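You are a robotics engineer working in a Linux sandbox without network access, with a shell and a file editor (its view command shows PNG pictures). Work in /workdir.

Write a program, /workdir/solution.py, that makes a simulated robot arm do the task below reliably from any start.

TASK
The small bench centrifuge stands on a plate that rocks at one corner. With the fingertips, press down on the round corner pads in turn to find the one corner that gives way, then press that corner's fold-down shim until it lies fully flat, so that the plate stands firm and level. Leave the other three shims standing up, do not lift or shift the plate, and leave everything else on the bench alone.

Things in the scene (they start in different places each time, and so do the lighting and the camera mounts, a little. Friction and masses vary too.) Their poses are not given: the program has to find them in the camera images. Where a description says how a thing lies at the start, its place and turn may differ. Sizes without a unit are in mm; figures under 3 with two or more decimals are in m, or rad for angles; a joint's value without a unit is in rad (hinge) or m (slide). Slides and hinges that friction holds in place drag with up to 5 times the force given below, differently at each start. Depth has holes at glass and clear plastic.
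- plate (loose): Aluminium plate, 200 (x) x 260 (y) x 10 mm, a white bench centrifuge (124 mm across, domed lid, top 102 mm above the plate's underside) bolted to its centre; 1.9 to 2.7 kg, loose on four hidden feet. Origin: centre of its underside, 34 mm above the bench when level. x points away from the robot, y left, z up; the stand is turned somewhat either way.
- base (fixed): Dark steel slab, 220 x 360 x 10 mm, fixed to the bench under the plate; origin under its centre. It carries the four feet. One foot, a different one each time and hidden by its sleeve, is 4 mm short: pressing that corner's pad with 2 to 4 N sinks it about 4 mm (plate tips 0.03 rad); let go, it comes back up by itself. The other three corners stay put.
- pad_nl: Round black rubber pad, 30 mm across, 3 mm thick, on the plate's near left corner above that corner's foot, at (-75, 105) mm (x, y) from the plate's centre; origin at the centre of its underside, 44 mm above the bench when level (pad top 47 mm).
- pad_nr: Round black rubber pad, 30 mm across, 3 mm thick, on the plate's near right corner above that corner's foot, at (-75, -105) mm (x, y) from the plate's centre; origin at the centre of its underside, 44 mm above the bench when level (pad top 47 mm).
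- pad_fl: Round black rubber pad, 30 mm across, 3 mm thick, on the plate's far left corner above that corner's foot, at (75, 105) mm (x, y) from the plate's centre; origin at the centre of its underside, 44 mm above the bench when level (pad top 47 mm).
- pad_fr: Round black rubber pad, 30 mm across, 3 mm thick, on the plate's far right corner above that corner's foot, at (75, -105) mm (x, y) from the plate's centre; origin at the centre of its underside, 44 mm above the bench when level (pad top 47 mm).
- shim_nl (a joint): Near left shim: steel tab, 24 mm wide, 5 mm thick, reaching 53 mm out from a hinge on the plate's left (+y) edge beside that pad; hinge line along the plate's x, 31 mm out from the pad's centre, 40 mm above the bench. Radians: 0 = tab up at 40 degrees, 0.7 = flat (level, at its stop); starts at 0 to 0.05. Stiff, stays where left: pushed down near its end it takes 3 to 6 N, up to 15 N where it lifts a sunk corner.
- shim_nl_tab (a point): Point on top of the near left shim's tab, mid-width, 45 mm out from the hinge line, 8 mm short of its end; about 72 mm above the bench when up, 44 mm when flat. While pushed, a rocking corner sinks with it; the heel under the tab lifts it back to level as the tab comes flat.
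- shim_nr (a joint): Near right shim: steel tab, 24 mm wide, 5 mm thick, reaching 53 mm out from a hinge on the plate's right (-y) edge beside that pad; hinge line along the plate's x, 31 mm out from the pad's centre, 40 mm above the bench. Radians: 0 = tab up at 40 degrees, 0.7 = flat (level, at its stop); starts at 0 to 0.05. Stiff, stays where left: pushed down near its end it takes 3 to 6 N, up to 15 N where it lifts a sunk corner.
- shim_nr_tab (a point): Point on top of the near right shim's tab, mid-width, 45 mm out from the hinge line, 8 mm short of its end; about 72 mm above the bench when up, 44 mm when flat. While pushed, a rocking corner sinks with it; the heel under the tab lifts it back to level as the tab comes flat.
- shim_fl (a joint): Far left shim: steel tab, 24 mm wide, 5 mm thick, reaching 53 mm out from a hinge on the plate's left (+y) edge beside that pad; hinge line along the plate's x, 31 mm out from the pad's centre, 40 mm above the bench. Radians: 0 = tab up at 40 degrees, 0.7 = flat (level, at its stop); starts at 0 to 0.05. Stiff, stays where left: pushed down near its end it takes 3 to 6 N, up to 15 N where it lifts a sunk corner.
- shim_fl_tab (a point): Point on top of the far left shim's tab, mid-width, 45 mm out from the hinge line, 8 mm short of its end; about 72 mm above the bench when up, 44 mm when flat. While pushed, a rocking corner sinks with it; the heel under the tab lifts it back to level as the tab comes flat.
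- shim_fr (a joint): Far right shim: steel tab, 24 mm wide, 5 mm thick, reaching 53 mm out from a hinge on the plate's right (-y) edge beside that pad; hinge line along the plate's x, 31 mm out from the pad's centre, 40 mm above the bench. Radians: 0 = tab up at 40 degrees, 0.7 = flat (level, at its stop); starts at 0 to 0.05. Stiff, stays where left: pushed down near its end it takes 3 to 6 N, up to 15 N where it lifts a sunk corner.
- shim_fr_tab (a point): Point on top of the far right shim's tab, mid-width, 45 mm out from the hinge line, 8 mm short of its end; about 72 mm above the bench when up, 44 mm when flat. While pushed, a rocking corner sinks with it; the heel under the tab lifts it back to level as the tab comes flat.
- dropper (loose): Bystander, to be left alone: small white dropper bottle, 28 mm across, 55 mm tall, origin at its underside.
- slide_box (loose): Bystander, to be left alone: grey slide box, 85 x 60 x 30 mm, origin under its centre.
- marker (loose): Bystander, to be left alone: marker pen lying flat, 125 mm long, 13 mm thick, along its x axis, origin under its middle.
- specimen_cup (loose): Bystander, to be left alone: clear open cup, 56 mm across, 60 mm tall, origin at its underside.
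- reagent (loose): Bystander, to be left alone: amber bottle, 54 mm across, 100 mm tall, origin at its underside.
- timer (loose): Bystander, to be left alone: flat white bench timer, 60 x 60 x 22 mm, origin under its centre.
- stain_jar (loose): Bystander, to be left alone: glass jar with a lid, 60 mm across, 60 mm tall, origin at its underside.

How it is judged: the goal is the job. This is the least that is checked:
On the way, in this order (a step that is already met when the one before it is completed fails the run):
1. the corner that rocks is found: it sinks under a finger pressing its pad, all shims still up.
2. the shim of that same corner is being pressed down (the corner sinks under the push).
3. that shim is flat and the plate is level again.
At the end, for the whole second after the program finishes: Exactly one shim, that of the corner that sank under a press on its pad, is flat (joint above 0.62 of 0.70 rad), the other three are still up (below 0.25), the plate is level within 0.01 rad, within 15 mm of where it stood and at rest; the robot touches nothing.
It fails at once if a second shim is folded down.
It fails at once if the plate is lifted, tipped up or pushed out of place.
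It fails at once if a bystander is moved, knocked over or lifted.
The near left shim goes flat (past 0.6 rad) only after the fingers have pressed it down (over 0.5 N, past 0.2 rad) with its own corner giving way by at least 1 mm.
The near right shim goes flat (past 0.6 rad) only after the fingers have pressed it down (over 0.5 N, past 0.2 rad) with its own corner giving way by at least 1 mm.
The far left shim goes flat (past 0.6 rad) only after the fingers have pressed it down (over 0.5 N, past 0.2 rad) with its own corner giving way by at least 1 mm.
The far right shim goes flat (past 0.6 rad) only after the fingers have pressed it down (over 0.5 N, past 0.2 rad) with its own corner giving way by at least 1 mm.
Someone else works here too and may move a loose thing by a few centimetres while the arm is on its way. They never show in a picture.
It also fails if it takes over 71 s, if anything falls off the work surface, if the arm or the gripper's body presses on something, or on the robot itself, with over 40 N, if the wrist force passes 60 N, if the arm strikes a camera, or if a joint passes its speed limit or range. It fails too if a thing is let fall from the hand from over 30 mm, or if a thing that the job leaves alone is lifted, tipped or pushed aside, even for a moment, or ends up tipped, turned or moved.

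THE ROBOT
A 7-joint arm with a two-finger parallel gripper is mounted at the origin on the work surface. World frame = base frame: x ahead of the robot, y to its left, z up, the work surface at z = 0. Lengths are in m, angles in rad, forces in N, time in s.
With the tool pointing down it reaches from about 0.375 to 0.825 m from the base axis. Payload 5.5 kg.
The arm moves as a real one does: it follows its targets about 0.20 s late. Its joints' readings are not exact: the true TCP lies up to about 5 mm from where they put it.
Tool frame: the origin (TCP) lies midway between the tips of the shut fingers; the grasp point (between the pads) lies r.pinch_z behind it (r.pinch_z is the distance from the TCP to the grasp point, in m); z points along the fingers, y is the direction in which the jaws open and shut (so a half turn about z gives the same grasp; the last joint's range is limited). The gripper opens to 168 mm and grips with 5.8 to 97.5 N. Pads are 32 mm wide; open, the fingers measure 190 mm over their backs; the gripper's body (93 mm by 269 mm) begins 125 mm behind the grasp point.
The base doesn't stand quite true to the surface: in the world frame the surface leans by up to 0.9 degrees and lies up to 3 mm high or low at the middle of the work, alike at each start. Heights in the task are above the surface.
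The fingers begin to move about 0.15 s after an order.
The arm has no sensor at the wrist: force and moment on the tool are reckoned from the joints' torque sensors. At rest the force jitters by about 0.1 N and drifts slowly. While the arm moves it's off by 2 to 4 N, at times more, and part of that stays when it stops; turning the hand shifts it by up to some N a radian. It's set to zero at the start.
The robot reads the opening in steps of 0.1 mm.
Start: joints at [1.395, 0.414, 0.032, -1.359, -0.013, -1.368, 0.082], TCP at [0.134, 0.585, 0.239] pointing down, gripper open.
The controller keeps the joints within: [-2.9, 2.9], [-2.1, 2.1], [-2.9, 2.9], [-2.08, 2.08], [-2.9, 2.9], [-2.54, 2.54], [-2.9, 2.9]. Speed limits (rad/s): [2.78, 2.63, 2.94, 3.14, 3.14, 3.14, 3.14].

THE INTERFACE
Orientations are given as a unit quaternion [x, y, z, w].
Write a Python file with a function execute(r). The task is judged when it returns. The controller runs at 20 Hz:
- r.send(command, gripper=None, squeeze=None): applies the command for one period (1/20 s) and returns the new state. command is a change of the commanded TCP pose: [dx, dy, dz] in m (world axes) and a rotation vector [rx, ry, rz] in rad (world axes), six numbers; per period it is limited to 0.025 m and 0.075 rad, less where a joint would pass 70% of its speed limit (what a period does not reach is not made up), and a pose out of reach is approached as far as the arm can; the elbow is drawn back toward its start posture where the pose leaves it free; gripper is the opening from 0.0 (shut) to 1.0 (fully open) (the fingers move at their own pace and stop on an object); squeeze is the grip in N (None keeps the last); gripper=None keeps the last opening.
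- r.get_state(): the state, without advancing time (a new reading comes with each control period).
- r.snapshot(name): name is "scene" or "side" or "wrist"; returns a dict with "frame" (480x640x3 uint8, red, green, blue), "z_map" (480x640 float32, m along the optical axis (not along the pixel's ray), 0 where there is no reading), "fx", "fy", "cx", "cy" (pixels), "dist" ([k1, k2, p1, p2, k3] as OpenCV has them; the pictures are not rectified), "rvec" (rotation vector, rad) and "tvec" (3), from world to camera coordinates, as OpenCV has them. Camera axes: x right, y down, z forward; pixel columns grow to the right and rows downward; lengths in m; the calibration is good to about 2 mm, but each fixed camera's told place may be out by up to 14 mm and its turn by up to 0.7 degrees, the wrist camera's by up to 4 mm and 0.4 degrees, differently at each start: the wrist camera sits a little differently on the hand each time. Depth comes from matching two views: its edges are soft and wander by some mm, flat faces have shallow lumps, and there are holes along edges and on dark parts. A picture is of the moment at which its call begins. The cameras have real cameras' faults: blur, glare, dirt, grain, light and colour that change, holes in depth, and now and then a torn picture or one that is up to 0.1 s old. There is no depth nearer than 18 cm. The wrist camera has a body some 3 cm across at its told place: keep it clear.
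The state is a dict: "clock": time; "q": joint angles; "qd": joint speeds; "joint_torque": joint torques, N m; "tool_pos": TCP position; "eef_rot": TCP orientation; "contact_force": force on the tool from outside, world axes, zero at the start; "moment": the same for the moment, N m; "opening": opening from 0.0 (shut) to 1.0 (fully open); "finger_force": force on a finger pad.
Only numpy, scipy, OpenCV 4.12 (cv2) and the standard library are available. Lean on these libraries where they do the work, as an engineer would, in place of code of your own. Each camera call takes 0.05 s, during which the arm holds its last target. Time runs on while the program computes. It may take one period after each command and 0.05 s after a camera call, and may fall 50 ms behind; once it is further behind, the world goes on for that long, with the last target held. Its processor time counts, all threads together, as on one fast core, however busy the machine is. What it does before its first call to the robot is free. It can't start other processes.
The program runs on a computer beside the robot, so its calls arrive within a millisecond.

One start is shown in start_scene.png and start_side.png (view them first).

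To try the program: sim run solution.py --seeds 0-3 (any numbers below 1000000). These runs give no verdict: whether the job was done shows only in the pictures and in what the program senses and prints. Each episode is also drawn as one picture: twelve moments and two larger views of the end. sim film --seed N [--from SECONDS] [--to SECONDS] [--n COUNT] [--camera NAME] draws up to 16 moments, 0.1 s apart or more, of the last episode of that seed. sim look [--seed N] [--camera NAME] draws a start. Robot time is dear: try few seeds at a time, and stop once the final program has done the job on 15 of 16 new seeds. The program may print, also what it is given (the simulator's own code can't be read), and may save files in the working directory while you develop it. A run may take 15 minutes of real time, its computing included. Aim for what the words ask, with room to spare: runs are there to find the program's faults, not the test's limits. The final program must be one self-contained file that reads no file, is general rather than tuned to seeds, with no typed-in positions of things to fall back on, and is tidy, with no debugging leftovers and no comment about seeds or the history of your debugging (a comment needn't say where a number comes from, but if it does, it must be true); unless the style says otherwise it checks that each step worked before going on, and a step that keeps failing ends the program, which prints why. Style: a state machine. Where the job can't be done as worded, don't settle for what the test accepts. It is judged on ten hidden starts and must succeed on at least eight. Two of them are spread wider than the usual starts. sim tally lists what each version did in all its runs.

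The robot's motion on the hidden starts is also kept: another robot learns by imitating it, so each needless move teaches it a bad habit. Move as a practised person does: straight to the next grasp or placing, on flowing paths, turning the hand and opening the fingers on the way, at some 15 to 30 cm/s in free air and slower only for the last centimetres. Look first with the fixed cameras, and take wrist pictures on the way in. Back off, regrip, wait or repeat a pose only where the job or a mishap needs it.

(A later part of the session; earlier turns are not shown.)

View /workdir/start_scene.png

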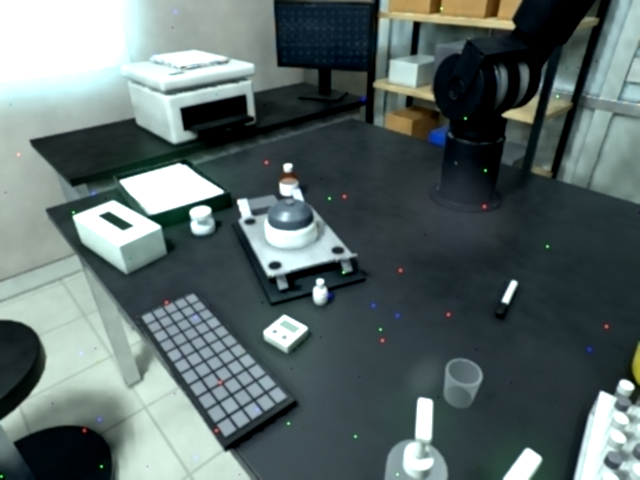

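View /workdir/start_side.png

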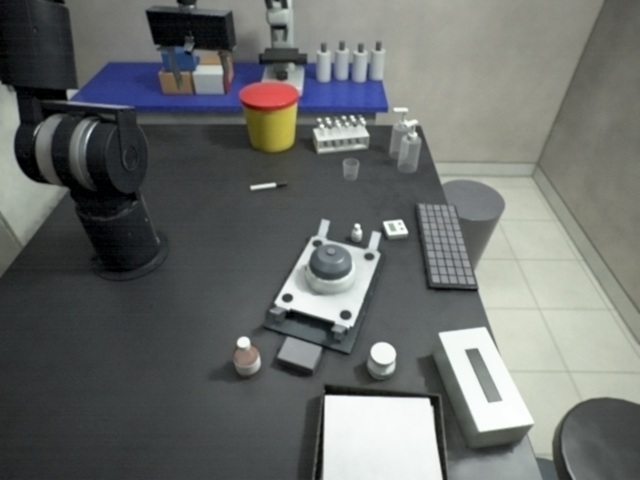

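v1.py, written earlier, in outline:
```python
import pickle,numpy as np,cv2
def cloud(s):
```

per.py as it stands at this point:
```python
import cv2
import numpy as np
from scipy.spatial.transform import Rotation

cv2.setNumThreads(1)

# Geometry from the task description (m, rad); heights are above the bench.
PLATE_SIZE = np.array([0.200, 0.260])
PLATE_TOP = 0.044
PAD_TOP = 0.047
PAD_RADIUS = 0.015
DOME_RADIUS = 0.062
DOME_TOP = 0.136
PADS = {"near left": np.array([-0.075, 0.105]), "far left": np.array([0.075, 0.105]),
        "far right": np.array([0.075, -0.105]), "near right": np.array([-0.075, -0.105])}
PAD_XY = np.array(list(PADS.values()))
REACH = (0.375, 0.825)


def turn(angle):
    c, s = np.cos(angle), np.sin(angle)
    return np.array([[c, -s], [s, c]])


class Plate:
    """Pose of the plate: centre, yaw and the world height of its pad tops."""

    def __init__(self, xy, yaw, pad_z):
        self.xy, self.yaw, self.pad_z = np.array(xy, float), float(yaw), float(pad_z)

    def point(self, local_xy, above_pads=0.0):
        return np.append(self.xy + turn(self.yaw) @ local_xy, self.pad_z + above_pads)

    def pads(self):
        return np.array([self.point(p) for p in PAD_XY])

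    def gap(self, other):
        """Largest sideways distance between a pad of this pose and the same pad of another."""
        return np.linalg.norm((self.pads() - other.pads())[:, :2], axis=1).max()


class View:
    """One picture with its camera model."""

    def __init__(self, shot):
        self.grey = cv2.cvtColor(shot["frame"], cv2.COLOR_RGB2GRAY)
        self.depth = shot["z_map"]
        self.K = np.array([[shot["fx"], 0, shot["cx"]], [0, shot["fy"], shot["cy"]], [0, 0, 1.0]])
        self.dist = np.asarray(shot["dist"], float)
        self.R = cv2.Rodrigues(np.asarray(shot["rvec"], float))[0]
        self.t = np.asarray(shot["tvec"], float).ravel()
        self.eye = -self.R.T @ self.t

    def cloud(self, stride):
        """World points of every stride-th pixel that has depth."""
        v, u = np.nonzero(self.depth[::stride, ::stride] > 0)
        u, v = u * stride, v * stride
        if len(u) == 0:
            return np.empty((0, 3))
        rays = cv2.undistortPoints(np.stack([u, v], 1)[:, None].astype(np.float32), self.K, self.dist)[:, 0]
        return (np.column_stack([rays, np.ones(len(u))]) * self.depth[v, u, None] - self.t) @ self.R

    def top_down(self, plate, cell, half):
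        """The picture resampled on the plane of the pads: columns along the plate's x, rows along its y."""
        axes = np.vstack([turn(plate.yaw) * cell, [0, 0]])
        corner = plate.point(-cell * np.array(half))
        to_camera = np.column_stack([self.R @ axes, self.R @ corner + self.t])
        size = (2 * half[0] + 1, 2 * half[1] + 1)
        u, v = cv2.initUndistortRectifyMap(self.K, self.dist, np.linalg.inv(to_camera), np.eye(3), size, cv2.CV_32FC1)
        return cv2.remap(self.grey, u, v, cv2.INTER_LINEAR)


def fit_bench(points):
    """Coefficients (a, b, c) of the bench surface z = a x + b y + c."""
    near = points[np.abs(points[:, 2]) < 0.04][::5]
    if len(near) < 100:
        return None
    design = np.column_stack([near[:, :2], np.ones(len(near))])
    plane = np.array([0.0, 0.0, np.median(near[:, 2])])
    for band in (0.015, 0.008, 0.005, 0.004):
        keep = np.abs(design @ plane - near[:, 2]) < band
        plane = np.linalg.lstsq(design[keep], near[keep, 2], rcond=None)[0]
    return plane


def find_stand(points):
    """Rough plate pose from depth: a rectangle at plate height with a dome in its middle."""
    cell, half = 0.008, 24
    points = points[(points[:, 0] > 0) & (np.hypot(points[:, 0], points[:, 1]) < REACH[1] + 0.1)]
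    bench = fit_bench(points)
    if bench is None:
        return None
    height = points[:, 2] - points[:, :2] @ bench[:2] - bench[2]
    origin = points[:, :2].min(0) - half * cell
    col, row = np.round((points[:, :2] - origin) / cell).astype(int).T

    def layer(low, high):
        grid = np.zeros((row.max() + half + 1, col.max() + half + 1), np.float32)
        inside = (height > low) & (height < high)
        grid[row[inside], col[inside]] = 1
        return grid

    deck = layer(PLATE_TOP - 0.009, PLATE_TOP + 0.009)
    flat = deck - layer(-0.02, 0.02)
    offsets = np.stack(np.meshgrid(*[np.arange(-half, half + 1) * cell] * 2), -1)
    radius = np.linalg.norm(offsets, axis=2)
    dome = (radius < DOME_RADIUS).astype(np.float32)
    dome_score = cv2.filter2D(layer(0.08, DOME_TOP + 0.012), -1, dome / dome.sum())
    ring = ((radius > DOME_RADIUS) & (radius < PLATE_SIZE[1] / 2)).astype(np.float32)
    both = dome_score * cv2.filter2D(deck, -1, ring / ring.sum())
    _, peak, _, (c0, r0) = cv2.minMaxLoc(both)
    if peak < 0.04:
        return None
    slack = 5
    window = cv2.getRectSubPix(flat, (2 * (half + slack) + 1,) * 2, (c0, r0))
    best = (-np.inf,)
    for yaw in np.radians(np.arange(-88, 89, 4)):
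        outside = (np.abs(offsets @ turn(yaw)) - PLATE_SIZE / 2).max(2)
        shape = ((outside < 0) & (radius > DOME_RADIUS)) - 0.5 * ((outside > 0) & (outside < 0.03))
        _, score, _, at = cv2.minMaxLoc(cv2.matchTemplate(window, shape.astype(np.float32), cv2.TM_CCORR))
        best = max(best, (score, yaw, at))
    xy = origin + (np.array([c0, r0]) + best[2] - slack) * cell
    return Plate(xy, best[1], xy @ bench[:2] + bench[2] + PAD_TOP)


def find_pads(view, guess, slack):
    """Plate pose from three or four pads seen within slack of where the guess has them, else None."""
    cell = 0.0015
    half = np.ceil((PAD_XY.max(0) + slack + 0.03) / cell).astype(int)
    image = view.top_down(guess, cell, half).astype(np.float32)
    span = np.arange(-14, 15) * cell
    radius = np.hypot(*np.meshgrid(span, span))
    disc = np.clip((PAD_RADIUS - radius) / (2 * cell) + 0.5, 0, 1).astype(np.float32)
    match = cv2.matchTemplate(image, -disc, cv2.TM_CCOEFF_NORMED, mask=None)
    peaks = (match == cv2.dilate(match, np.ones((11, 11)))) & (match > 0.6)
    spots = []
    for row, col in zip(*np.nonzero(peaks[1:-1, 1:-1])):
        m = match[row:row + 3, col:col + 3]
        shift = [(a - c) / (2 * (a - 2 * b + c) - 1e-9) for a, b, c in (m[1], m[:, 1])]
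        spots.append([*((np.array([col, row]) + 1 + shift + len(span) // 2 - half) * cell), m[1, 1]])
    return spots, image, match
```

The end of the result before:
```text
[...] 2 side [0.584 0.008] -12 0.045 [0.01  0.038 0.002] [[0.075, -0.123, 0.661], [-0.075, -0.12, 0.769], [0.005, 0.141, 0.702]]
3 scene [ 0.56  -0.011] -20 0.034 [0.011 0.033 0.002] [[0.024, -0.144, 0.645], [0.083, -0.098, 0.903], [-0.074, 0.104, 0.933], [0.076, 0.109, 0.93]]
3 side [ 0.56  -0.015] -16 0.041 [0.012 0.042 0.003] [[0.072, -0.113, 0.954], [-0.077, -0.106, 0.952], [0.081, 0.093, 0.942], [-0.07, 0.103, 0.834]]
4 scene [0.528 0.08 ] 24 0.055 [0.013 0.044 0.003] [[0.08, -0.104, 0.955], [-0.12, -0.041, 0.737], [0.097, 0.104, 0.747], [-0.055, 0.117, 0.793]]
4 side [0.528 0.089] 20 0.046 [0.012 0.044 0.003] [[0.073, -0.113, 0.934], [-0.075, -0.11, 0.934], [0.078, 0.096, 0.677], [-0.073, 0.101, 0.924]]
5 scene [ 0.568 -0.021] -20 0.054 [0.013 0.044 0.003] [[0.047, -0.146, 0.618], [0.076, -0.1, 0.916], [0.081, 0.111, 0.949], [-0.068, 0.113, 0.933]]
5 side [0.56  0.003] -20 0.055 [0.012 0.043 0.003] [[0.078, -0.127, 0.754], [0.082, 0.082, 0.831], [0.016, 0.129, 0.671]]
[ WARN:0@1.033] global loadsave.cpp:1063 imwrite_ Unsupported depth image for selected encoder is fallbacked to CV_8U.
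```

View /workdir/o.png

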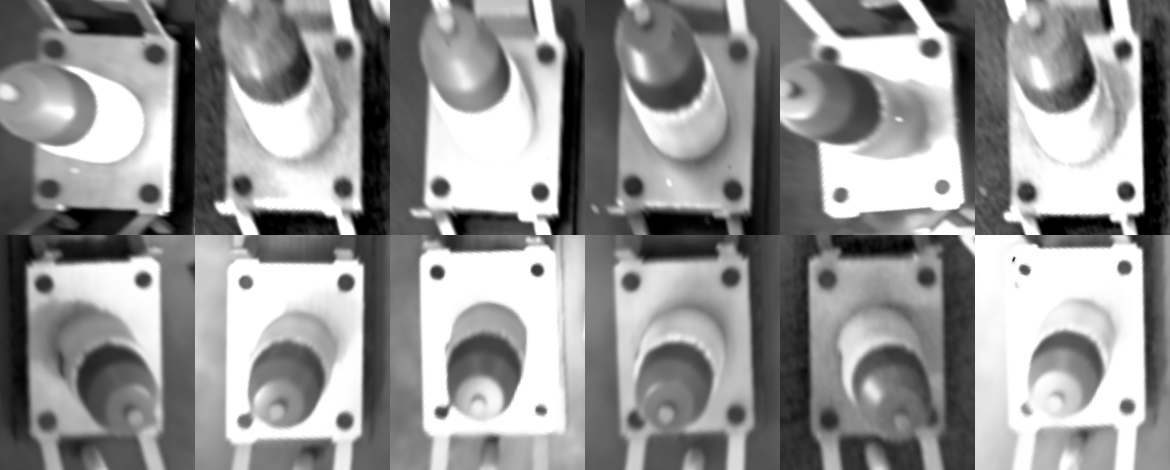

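```bash
cd /workdir; python3 - <<'E'
s=open('per.py').read()
s=s[:s.index('def find_pads')]+'''def dark_discs(view, guess, slack):
    """Centres, in the guessed plate's frame, of the pad-like dark discs around it."""
    cell, margin = 0.0015, 13
    half = np.ceil((PAD_XY.max(0) + slack) / cell).astype(int) + margin
    image = view.top_down(guess, cell, half).astype(np.float32)
    span = np.arange(-margin, margin + 1) * cell
    radius = np.hypot(*np.meshgrid(span, span))
    # Glare on the plate eats into the pads, so smaller discs count too.
    match = np.max([cv2.matchTemplate(image, np.clip((radius - size) / (2 * cell), -0.5, 0.5).astype(np.float32),
                                      cv2.TM_CCOEFF_NORMED) for size in (PAD_RADIUS, 0.7 * PAD_RADIUS)], 0)
    peaks = (match == cv2.dilate(match, np.ones((11, 11)))) & (match > 0.75) & (match < 0.9999)
    found = []
    for row, col in np.argwhere(peaks[1:-1, 1:-1])[:30]:
        patch = match[row:row + 3, col:col + 3]
        shift = [(a - c) / (2 * (a - 2 * b + c) - 1e-9) for a, b, c in (patch[1], patch[:, 1])]
        found.append((np.array([col, row]) + 1 + shift + margin - half) * cell)
    return np.reshape(found, (-1, 2))


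def find_pads(view, guess, slack):
    """Plate pose from three or four pads seen within slack of where the guess has them, else None."""
    seen = dark_discs(view, guess, slack) @ [1, 1j]
    model = PAD_XY @ [1, 1j]
    options = [[None, *seen[np.abs(seen - pad) < slack]] for pad in model]
    best = None
    for choice in itertools.product(*options):
        used = [i for i, spot in enumerate(choice) if spot is not None]
        if len(used) < 3:
            continue
        spots = np.array([choice[i] for i in used])
        design = np.column_stack([model[used], np.ones(len(used))])
        similarity = np.linalg.lstsq(design, spots, rcond=None)[0]
        error = np.abs(design @ similarity - spots).max()
        if error < 0.003 and abs(abs(similarity[0]) - 1) < 0.08 and (best is None or (-len(used), error) < best[0]):
            best = (-len(used), error), similarity
    if best is None:
        return None
    scale, shift = best[1]
    # Pads that look too far apart lie nearer to the camera than the guessed plane.
    centre = view.eye + (guess.point([shift.real, shift.imag]) - view.eye) / abs(scale)
    p = Plate(centre[:2], guess.yaw + np.angle(scale), centre[2])
    p.q = best[0]
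    return p
'''
open('per.py','w').write('import itertools\n'+s)
E
cat per.py > ex1.py; cat >> ex1.py <<'E'
import pickle,time
def execute(r):
    log=[];shots=[]
    s=r.get_state(); cmd=s['tool_pos'].copy(); rot=Rotation.from_quat(s['eef_rot'])
    ps=[find_stand(View(r.snapshot(n)).cloud(2)) for n in('scene','side')]
    pl=Plate(np.mean([p.xy for p in ps],0),np.mean([p.yaw for p in ps]),np.mean([p.pad_z for p in ps]))
    print(pl.xy,pl.yaw,pl.pad_z)
    tag=['']
    def step(p,R=None):
        nonlocal cmd,rot,s
        rv=np.zeros(3) if R is None else (R*rot.inv()).as_rotvec()
        s=r.send(np.r_[p-cmd,rv],gripper=0.0); cmd=np.array(p); rot=R if R is not None else rot
        log.append((tag[0],cmd.copy(),s))
    def look():
        nonlocal pl
        sh=r.snapshot('wrist');shots.append((tag[0],r.get_state(),sh))
        p=find_pads(View(sh),pl,.05)
        if p: print(round(s['clock'],2),s['tool_pos'].round(3),p.xy.round(4),round(p.yaw,3),round(p.pad_z,4),p.q)
        return p
    def move(p,T,R=None,every=0):
        p0=cmd.copy();R0=rot;n=int(T*20)
        for i in range(1,n+1):
            u=i/n;u=u*u*(3-2*u)
            step(p0+(p-p0)*u,None if R is None else Rotation.from_rotvec((R*R0.inv()).as_rotvec()*u)*R0)
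            if every and i%every==0: look()
    tag[0]='go'
    move(pl.point(PAD_XY[0],.16),2.6,Rotation.from_euler('xz',[np.pi,pl.yaw]),5)
    move(cmd,.6)
    pl=look() or pl
    for i in range(4):
        tag[0]=f'to{i}'
        if i==2: move(pl.point([.11,0],.07),.8)
        move(pl.point(PAD_XY[i],.03),1.2,every=6)
        move(pl.point(PAD_XY[i],.010),.5)
        move(cmd,.3); look()
        tag[0]=f'press{i}'
        f0=None
        for k in range(70):
            step(cmd-[0,0,.0004])
            if k==8:f0=s['contact_force'][2]
            if f0 is not None and s['contact_force'][2]-f0>9:break
        move(cmd,.4);look()
        tag[0]=f'up{i}'
        move(pl.point(PAD_XY[i],.03),.5)
    pickle.dump((log,shots,vars(pl)),open('data/ex1_%d.pkl'%int(pl.xy[0]*1000),'wb'))
E
sim run ex1.py --seeds 0-1; ls data pics
```

```text
seed 0: stopped at 7.60 s: the force at the wrist passed 60 N (7.6 s)
  peaks (forces smoothed over 0.04 s; joint_speed as a share of its limit): {'wrist_N': 60.43, 'joint_speed': 0.23}
  printed:
    [ 0.52001301 -0.11694553] -0.2792526803190927 0.04916370248077885
    3.05 [0.465 0.021 0.212] [ 0.5272 -0.1182] -0.269 0.045 (-4, np.float64(0.0005236724204458368))
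    3.8 [0.478 0.006 0.21 ] [ 0.5272 -0.118 ] -0.27 0.0455 (-4, np.float64(0.0003937834614829269))
    4.15 [0.476 0.005 0.205] [ 0.5272 -0.1181] -0.269 0.0454 (-4, np.float64(0.00038389644832309067))
    4.5 [0.479 0.003 0.172] [ 0.527  -0.1185] -0.27 0.0453 (-4, np.float64(0.0003724221404748758))
    4.85 [0.481 0.003 0.124] [ 0.5264 -0.1191] -0.269 0.0446 (-3, np.float64(0.0007676800778600676))
seed 1: stopped at 7.71 s: the force at the wrist passed 60 N (7.71 s)
  peaks (forces smoothed over 0.04 s; joint_speed as a share of its limit): {'wrist_N': 60.07, 'joint_speed': 0.19}
  printed:
    [ 0.56006314 -0.01262415] -0.3141592653589793 0.03763052623965303
    3.05 [0.509 0.123 0.201] [ 0.5576 -0.0093] -0.316 0.0449 (-4, np.float64(0.0003355652440040702))
    3.8 [0.521 0.111 0.199] [ 0.5578 -0.0091] -0.316 0.0449 (-4, np.float64(0.00038744995591820494))
    4.15 [0.521 0.111 0.194] [ 0.5577 -0.0092] -0.316 0.0448 (-4, np.float64(0.00041302843500917106))
    4.5 [0.521 0.112 0.164] [ 0.5579 -0.0095] -0.317 0.0445 (-4, np.float64(0.0007460166836570486))
    4.85 [0.521 0.112 0.119] [ 0.5578 -0.0098] -0.318 0.0448 (-3, np.float64(0.0008052917807983491))
seed 0 drawn, picture: /workdir/pics/film_8_0.png
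seed 1 drawn, picture: /workdir/pics/film_8_1.png
2 run
data:
cap0.pkl
cap1.pkl
cap2.pkl
cap3.pkl
cap4.pkl
cap5.pkl

pics:
film_8_0.png
film_8_1.png
```

View /workdir/pics/film_8_0.png

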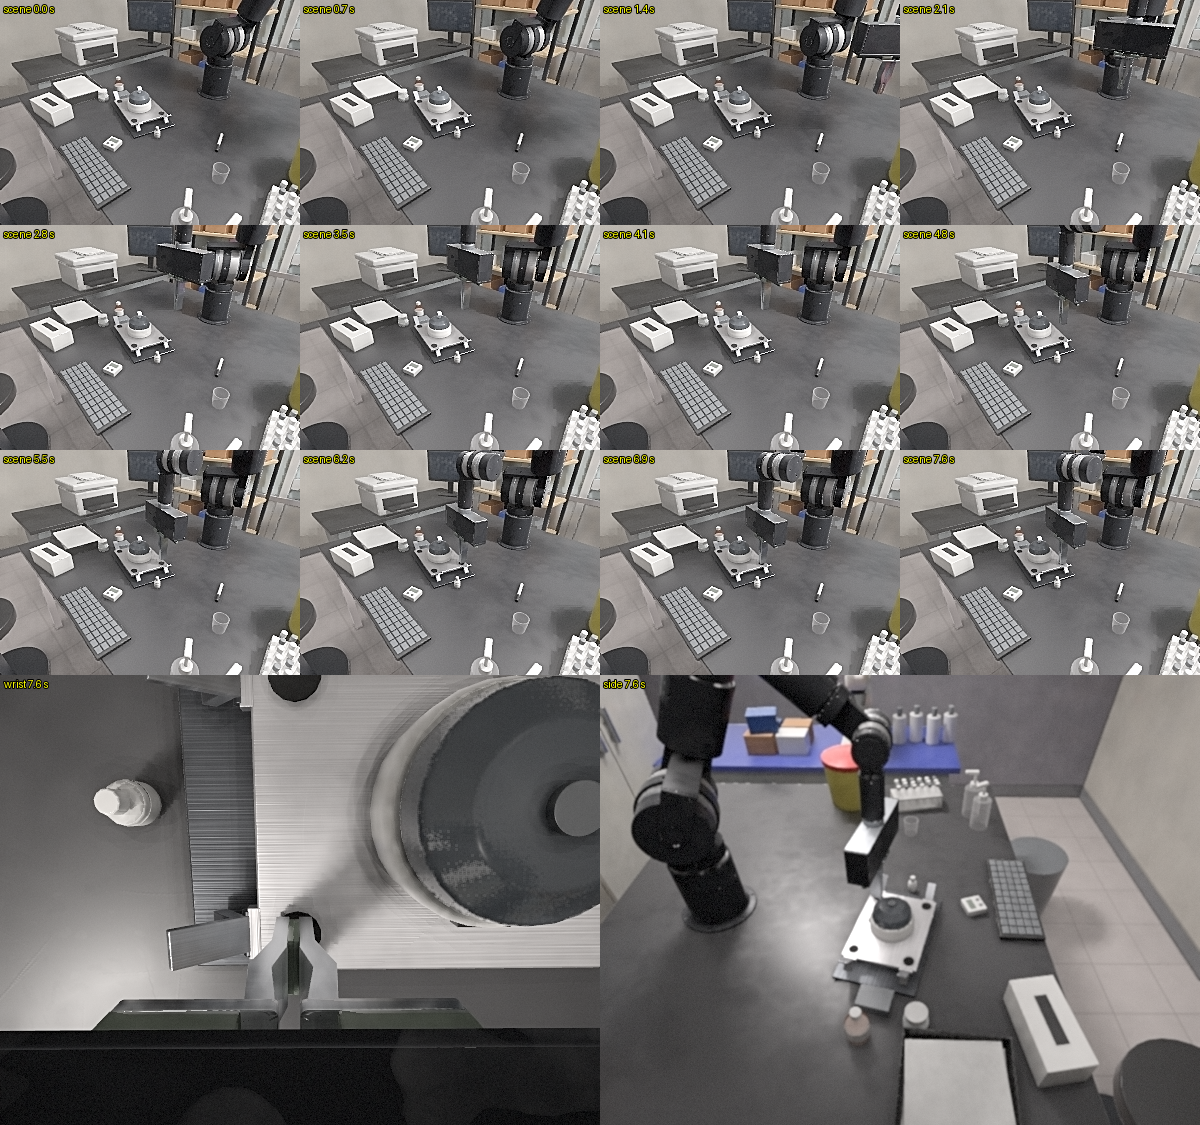

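```bash
cd /workdir; python3 - <<'E'
s=open('ex1.py').read()
s=s.replace("range(70)","range(200)").replace("[0,0,.0004]","[0,0,.0001]").replace("PAD_XY[i],.010","PAD_XY[i],.006").replace("-f0>9","-f0>6").replace("move(cmd,.4);look()","move(cmd,.3)")
s=s.replace("    pickle.dump((log","        pickle.dump((log")
open('ex1.py','w').write(s)
E
sim run ex1.py --seeds 0; ls data
cat > plot.py <<'E'
import numpy as np,cv2
def plot(series,W=900,H=260,title=''):
    im=np.full((H,W,3),255,'u1')
    xs=np.concatenate([s[0] for s in series]);ys=np.concatenate([s[1] for s in series])
    x0,x1,y0,y1=xs.min(),xs.max()+1e-9,ys.min(),ys.max()+1e-9
    X=lambda x:(45+(np.asarray(x)-x0)/(x1-x0)*(W-55));Y=lambda y:(H-20-(np.asarray(y)-y0)/(y1-y0)*(H-35))
    def ticks(a,b):
        st=10**np.floor(np.log10((b-a)/4));st*=next(m for m in(1,2,5,10) if (b-a)/st/m<11);return np.arange(np.ceil(a/st)*st,b,st)
    for t in ticks(x0,x1): cv2.line(im,(int(X(t)),0),(int(X(t)),H-20),(225,)*3);cv2.putText(im,'%.4g'%t,(int(X(t))-10,H-5),0,.4,(0,0,0))
    for t in ticks(y0,y1): cv2.line(im,(45,int(Y(t))),(W,int(Y(t))),(225,)*3);cv2.putText(im,'%.4g'%round(t,6),(2,int(Y(t))+4),0,.4,(0,0,0))
    for s,c in zip(series,[(0,0,220),(0,150,0),(220,0,0),(0,0,0),(200,0,200),(0,150,200)]*9):
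        p=np.stack([X(s[0]),Y(s[1])],1).astype(int);cv2.polylines(im,[p],False,c,1,cv2.LINE_AA)
        for q in p:cv2.circle(im,tuple(map(int,q)),1,c,-1)
    cv2.putText(im,title,(60,14),0,.5,(0,0,0));return im
E
cat > t2.py <<'E'
import pickle,glob,sys
from plot import *
log,shots,pl=pickle.load(open(sorted(glob.glob('data/ex1*'))[0],'rb'))
rows=[]
for i in range(4):
    ix=[k for k,l in enumerate(log) if l[0]==f'press{i}']
    if not ix: continue
    L=log[ix[0]-20:ix[-1]+10]
    t=np.array([l[2]['clock'] for l in L]);F=np.array([l[2]['contact_force'] for l in L]);z=np.array([l[2]['tool_pos'][2] for l in L])*1e3;c=np.array([l[1][2] for l in L])*1e3
    rows.append(np.hstack([plot([(t,F[:,k]) for k in range(3)]),plot([(t,np.minimum(z,56)),(t,np.minimum(c,56))])]))
    print(i,np.round(np.c_[t,c,z,F][-28:-6],2))
cv2.imwrite('o.png',np.vstack(rows))
E
python3 t2.py
```

View /workdir/o.png

```text
seed 0: ran (27.85 s)
  peaks (forces smoothed over 0.04 s; joint_speed as a share of its limit): {'wrist_N': 17.21, 'joint_speed': 0.23}
  printed:
    [ 0.52001301 -0.11694553] -0.2792526803190927 0.04916370248077885
    3.05 [0.465 0.021 0.212] [ 0.5272 -0.1182] -0.269 0.045 (-4, np.float64(0.0005236724204458368))
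    3.8 [0.478 0.006 0.21 ] [ 0.5272 -0.118 ] -0.27 0.0455 (-4, np.float64(0.0003937834614829269))
    4.15 [0.476 0.005 0.205] [ 0.5272 -0.1181] -0.269 0.0454 (-4, np.float64(0.00038389644832309067))
    4.5 [0.479 0.003 0.172] [ 0.527  -0.1185] -0.27 0.0453 (-4, np.float64(0.0003724221404748758))
    4.85 [0.481 0.003 0.124] [ 0.5264 -0.1191] -0.269 0.0446 (-3, np.float64(0.0007676800778600676))
seed 0 drawn, picture: /workdir/pics/film_9_0.png
1 run
cap0.pkl
cap1.pkl
cap2.pkl
cap3.pkl
cap4.pkl
cap5.pkl
ex1_527.pkl
0 [[ 7.75 48.24 49.13  5.45 -7.06 -1.17]
 [ 7.8  48.14 49.03  5.6  -6.92 -0.96]
 [ 7.85 48.04 48.93  5.53 -7.1  -1.05]
 [ 7.9  47.94 48.83  5.54 -6.97 -1.01]
 [ 7.95 47.84 48.73  5.64 -7.01 -1.03]
 [ 8.   47.74 48.63  5.57 -7.01 -0.93]
 [ 8.05 47.64 48.53  5.73 -6.89 -0.98]
 [ 8.1  47.54 48.43  5.83 -6.8  -0.86]
 [ 8.15 47.44 48.33  5.7  -6.86 -0.82]
 [ 8.2  47.34 48.23  5.75 -7.08 -0.91]
 [ 8.25 47.24 48.13  5.5  -7.12  0.1 ]
 [ 8.3  47.14 48.08  4.95 -6.56  4.22]
 [ 8.35 47.04 48.07  4.21 -6.63  5.72]
 [ 8.4  47.04 48.04  3.84 -6.43  7.7 ]
 [ 8.45 47.04 48.03  3.52 -6.09  9.73]
 [ 8.5  47.04 48.02  3.35 -6.07 10.38]
 [ 8.55 47.04 48.02  2.97 -6.09 10.83]
 [ 8.6  47.04 48.01  2.97 -6.1  11.23]
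 [ 8.65 47.04 48.01  2.98 -6.18 11.22]
 [ 8.7  47.84 48.01  3.   -6.07 11.28]
 [ 8.75 50.   48.03  3.03 -6.23  8.89]
 [ 8.8  53.19 48.14  3.68 -7.06 -0.21]]
1 [[13.35 47.64 48.53  4.61 -7.96 -0.97]
 [13.4  47.54 48.43  4.42 -7.92 -1.09]
 [13.45 47.44 48.33  4.32 -7.79 -1.01]
 [13.5  47.34 48.23  4.42 -7.81 -1.09]
 [13.55 47.24 48.13  4.37 -7.75 -1.09]
 [13.6  47.14 48.03  4.36 -7.91 -1.01]
 [13.65 47.04 47.93  4.42 -7.89 -1.21]
 [13.7  46.94 47.83  4.52 -7.97 -1.11]
 [13.75 46.84 47.73  4.48 -7.97 -1.12]
 [13.8  46.74 47.65  4.22 -7.67  1.54]
 [13.85 46.64 47.64  3.8  -7.49  2.82]
 [13.9  46.54 47.62  3.32 -7.38  3.89]
 [13.95 46.44 47.6   2.8  -7.09  6.  ]
 [14.   46.44 47.58  2.64 -6.94  7.3 ]
 [14.05 46.44 47.57  2.15 -6.8   8.3 ]
 [14.1  46.44 47.57  1.99 -6.77  9.06]
 [14.15 46.44 47.56  1.9  -6.68  9.21]
 [14.2  46.44 47.56  1.97 -6.72  9.34]
 [14.25 46.44 47.56  1.8  -6.76  9.54]
 [14.3  47.25 47.56  1.9  -6.7   9.5 ]
 [14.35 49.46 47.58  1.88 -7.01  7.76]
 [14.4  52.72 47.66  1.99 -7.94  0.41]]
2 [[20.65 45.84 46.76  6.07 -9.47  0.59]
 [20.7  45.74 46.65  6.1  -9.45  0.58]
 [20.75 45.64 46.55  6.14 -9.51  0.81]
 [20.8  45.54 46.45  6.09 -9.53  0.74]
 [20.85 45.44 46.34  5.95 -9.58  0.87]
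 [20.9  45.34 46.24  6.02 -9.61  0.69]
 [20.95 45.24 46.14  6.04 -9.47  0.78]
 [21.   45.14 46.04  5.82 -9.49  0.87]
 [21.05 45.04 45.94  5.93 -9.63  0.83]
 [21.1  44.94 45.84  5.84 -9.46  0.95]
 [21.15 44.84 45.75  5.96 -9.45  2.07]
 [21.2  44.74 45.7   5.61 -9.19  3.62]
 [21.25 44.64 45.67  5.39 -9.12  4.61]
 [21.3  44.64 45.63  5.15 -8.72  5.94]
 [21.35 44.64 45.6   4.92 -8.74  7.1 ]
 [21.4  44.64 45.59  4.86 -8.44  7.82]
 [21.45 44.64 45.58  4.84 -8.44  8.25]
 [21.5  44.64 45.57  4.61 -8.33  8.58]
 [21.55 44.64 45.56  4.45 -8.16  8.93]
 [21.6  45.5  45.55  4.69 -8.35  9.32]
 [21.65 47.85 45.55  4.43 -8.04  9.35]
 [21.7  51.31 45.55  4.09 -8.11  9.49]]
3 [[25.15 49.84 50.64  5.1  -8.03 -1.34]
 [25.2  49.74 50.54  4.99 -7.97 -1.26]
 [25.25 49.64 50.43  5.02 -8.18 -1.36]
 [25.3  49.54 50.33  4.97 -8.01 -1.17]
 [25.35 49.44 50.23  4.85 -7.99 -1.3 ]
 [25.4  49.34 50.12  5.15 -8.19 -1.19]
 [25.45 49.24 50.02  5.14 -7.99 -1.15]
 [25.5  49.14 49.92  5.   -7.88 -1.07]
 [25.55 49.04 49.82  4.92 -8.21 -0.92]
 [25.6  48.94 49.72  5.04 -8.17 -0.93]
 [25.65 48.84 49.62  5.11 -8.07 -0.68]
 [25.7  48.74 49.55  5.02 -7.54  4.72]
 [25.75 48.64 49.51  4.88 -7.17  8.11]
 [25.8  48.64 49.49  4.58 -6.86 10.01]
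 [25.85 48.64 49.47  4.58 -6.65 11.84]
 [25.9  48.64 49.46  4.59 -6.33 13.68]
 [25.95 48.64 49.45  4.71 -6.29 14.92]
 [26.   48.64 49.44  4.88 -6.29 15.52]
 [26.05 48.64 49.44  4.97 -6.27 16.27]
 [26.1  49.39 49.43  5.07 -6.36 16.87]
 [26.15 51.44 49.44  5.74 -6.7  15.69]
 [26.2  54.45 49.45  6.5  -6.83 14.04]]
```

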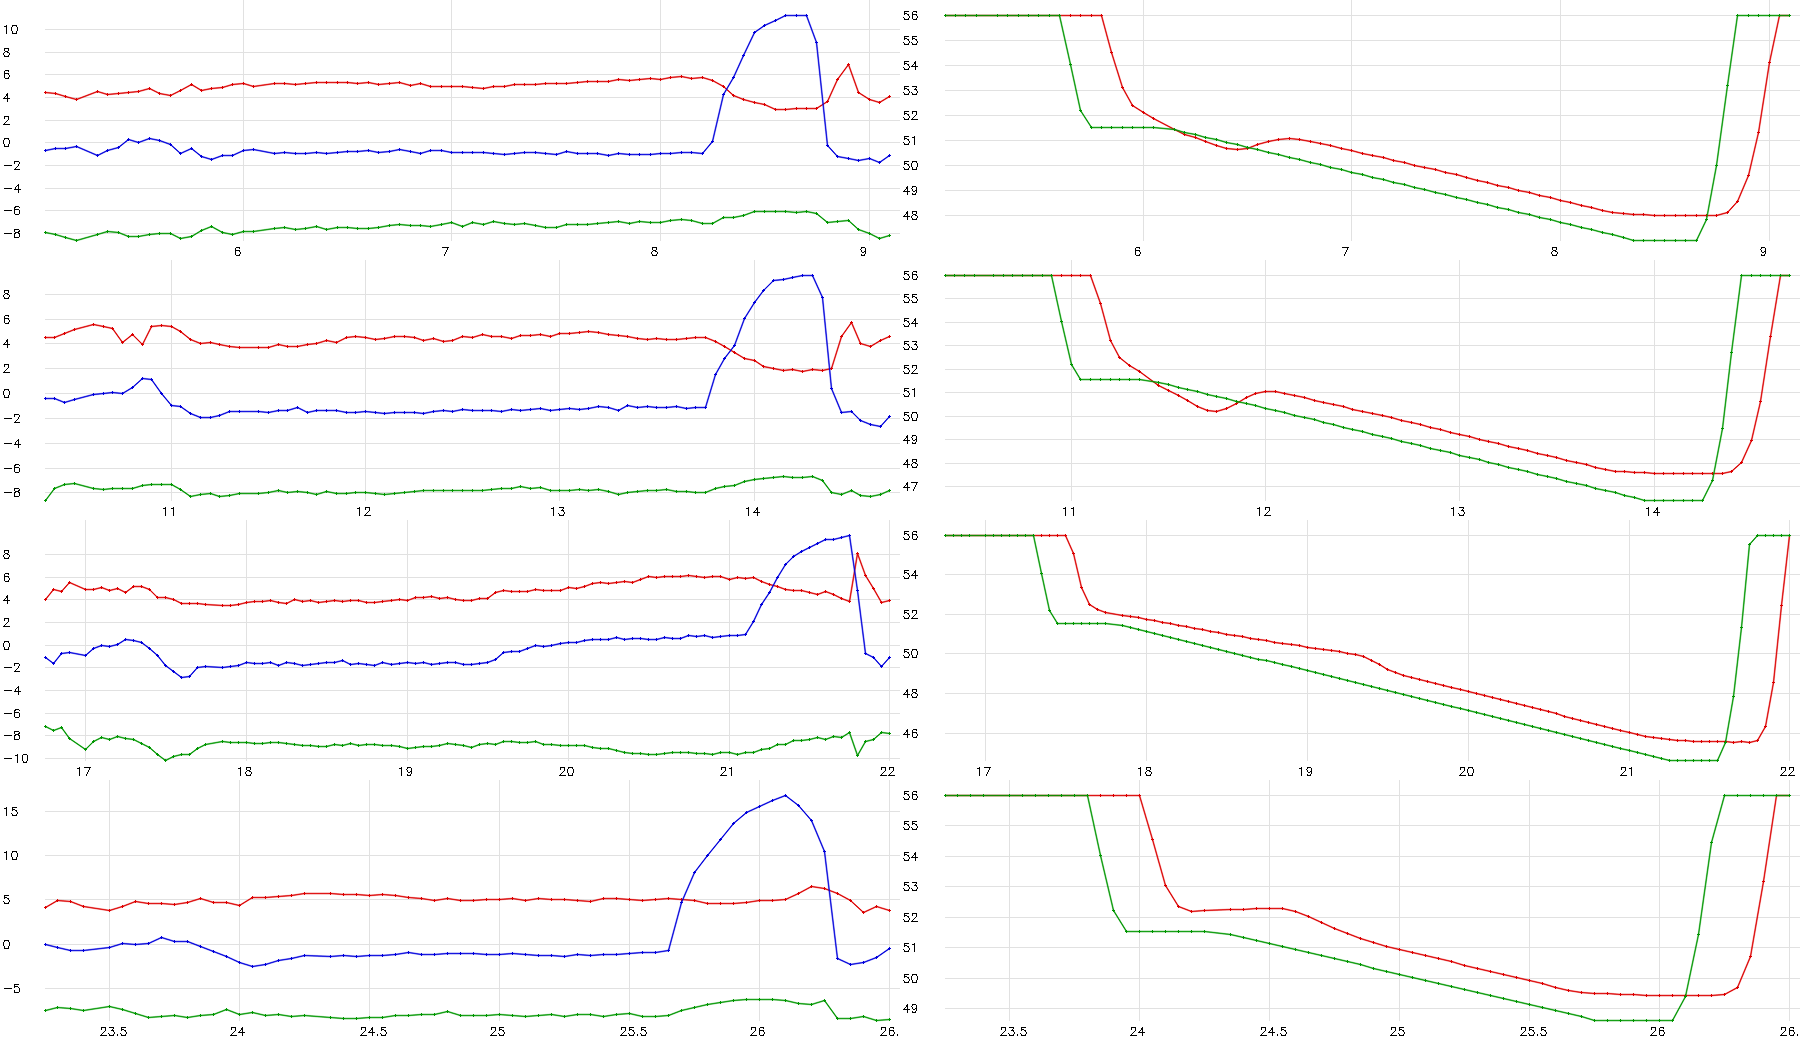

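```bash
cd /workdir; cat >> per.py <<'E'


def plate_slope(view, plate):
    """Plane (slope x, slope y, height at the centre) of the plate's top in its own frame, from depth."""
    points = view.cloud(4)
    local = (points[:, :2] - plate.xy) @ turn(plate.yaw)
    rise = points[:, 2] - plate.pad_z
    top = ((np.abs(local) < PLATE_SIZE / 2 - 0.008).all(1) & (np.linalg.norm(local, axis=1) > DOME_RADIUS + 0.012)
           & (np.linalg.norm(np.abs(local) - PAD_XY.max(0), axis=1) > PAD_RADIUS + 0.006) & (np.abs(rise) < 0.015))
    if top.sum() < 300:
        return None
    design, rise = np.column_stack([local[top], np.ones(top.sum())]), rise[top]
    keep = np.ones(len(rise), bool)
    for band in (0.004, 0.002, 0.0015, 0.0015):
        plane = np.linalg.lstsq(design[keep], rise[keep], rcond=None)[0]
        keep = np.abs(design @ plane - rise) < band
    return plane, keep.sum(), top.sum(), (design @ plane - rise)[keep].std()
E
cat > t3.py <<'E'
import pickle,glob,time
from per import *
from v1 import cloud
log,shots,pl=pickle.load(open(sorted(glob.glob('data/ex1*'))[0],'rb'))
P=Plate(pl['xy'],pl['yaw'],pl['pad_z']);ims=[]
for tag,s,sh in shots:
    t=time.process_time();o=plate_slope(View(sh),P);t=time.process_time()-t
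    print(tag,round(s['clock'],2),s['tool_pos'].round(3),o and (np.round(o[0]*1e3,1),o[1],o[2],round(o[3]*1e3,2)),round(t,3))
    h=cloud(sh)[...,2];H=cv2.applyColorMap(np.clip((h-.035)/.02*255,0,255).astype('u1'),cv2.COLORMAP_TURBO);H[sh['z_map']==0]=0
    ims.append(cv2.resize(np.vstack([sh['frame'][...,::-1],H]),None,fx=.5,fy=.5))
sel=[ims[i] for i in (6,7,8,10,13,15,17,20,23,25,28,30)]
cv2.imwrite('o.png',np.vstack([np.hstack(sel[:6]),np.hstack(sel[6:])]))
E
python3 t3.py
```

View /workdir/o.png

```text
go 0.4 [0.135 0.582 0.239] None 0.005
go 0.7 [0.153 0.552 0.237] None 0.003
go 1.0 [0.184 0.501 0.235] None 0.004
go 1.3 [0.224 0.434 0.232] None 0.004
go 1.6 [0.271 0.356 0.228] None 0.004
go 1.9 [0.32  0.274 0.224] None 0.004
go 2.2 [0.366 0.192 0.22 ] (array([-8.3,  1.3, -4.4]), np.int64(497), np.int64(535), np.float64(0.71)) 0.006
go 2.5 [0.408 0.118 0.216] (array([-5.8,  1.8, -3.3]), np.int64(867), np.int64(931), np.float64(0.71)) 0.006
go 2.8 [0.444 0.059 0.213] (array([-4.2,  1.8, -2.3]), np.int64(1222), np.int64(1340), np.float64(0.72)) 0.005
go 3.1 [0.469 0.015 0.211] (array([-2.4,  1.3, -1.8]), np.int64(1328), np.int64(1447), np.float64(0.72)) 0.006
go 3.85 [0.478 0.005 0.21 ] (array([-2.2,  1.8, -1.6]), np.int64(1373), np.int64(1483), np.float64(0.71)) 0.006
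to0 4.2 [0.477 0.005 0.202] (array([-2.4,  1. , -1.6]), np.int64(1379), np.int64(1494), np.float64(0.69)) 0.006
to0 4.55 [0.479 0.003 0.165] (array([-1.5,  0.3, -1.5]), np.int64(1572), np.int64(1687), np.float64(0.68)) 0.005
to0 4.9 [0.481 0.003 0.117] (array([-2.9,  0.3, -1.3]), np.int64(2147), np.int64(2272), np.float64(0.65)) 0.006
to0 5.25 [0.483 0.003 0.082] (array([-2.2,  0.2, -1.1]), np.int64(2115), np.int64(2231), np.float64(0.65)) 0.004
to0 6.1 [0.483 0.004 0.052] (array([-2.2, -0.2, -1. ]), np.int64(2000), np.int64(2056), np.float64(0.63)) 0.005
to1 9.5 [0.493 0.002 0.079] (array([-2.7, -0.5, -1.1]), np.int64(2277), np.int64(2386), np.float64(0.65)) 0.006
to1 9.85 [ 0.533 -0.01   0.076] (array([-2.1,  0.1, -1.1]), np.int64(2101), np.int64(2201), np.float64(0.63)) 0.007
to1 10.2 [ 0.585 -0.025  0.076] (array([-1.6, -0.3, -1.1]), np.int64(1375), np.int64(1434), np.float64(0.62)) 0.006
to1 10.55 [ 0.621 -0.035  0.075] (array([-2.4, -0.6, -1. ]), np.int64(1054), np.int64(1091), np.float64(0.64)) 0.006
to1 11.4 [ 0.627 -0.036  0.052] (array([-2.6, -1.6, -1. ]), np.int64(1056), np.int64(1082), np.float64(0.62)) 0.007
to2 15.9 [ 0.63  -0.151  0.115] (array([-2.6, -1. , -0.5]), np.int64(442), np.int64(459), np.float64(0.66)) 0.004
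to2 16.25 [ 0.612 -0.177  0.1  ] (array([-3.7, -1.9, -0.3]), np.int64(642), np.int64(666), np.float64(0.65)) 0.007
to2 16.6 [ 0.59  -0.211  0.088] (array([-3.2, -2.1, -0.2]), np.int64(608), np.int64(634), np.float64(0.65)) 0.005
to2 16.95 [ 0.574 -0.235  0.078] (array([-2.1, -2.7, -0. ]), np.int64(798), np.int64(816), np.float64(0.63)) 0.005
to2 17.8 [ 0.572 -0.239  0.052] (array([-0.3, -3. , -0.1]), np.int64(753), np.int64(763), np.float64(0.6)) 0.006
to3 22.4 [ 0.563 -0.236  0.076] (array([-1.1, -2.7, -0.2]), np.int64(812), np.int64(832), np.float64(0.65)) 0.006
to3 22.75 [ 0.521 -0.226  0.076] (array([-2.3, -2.3,  0. ]), np.int64(1031), np.int64(1071), np.float64(0.65)) 0.006
to3 23.1 [ 0.469 -0.212  0.076] (array([-2.1, -2. ,  0.1]), np.int64(1459), np.int64(1520), np.float64(0.65)) 0.006
to3 23.45 [ 0.433 -0.201  0.076] (array([-1.4, -2.1,  0.1]), np.int64(2146), np.int64(2230), np.float64(0.63)) 0.006
to3 24.3 [ 0.427 -0.199  0.052] (array([-1.9, -2.6,  0.2]), np.int64(1976), np.int64(2037), np.float64(0.64)) 0.005
```

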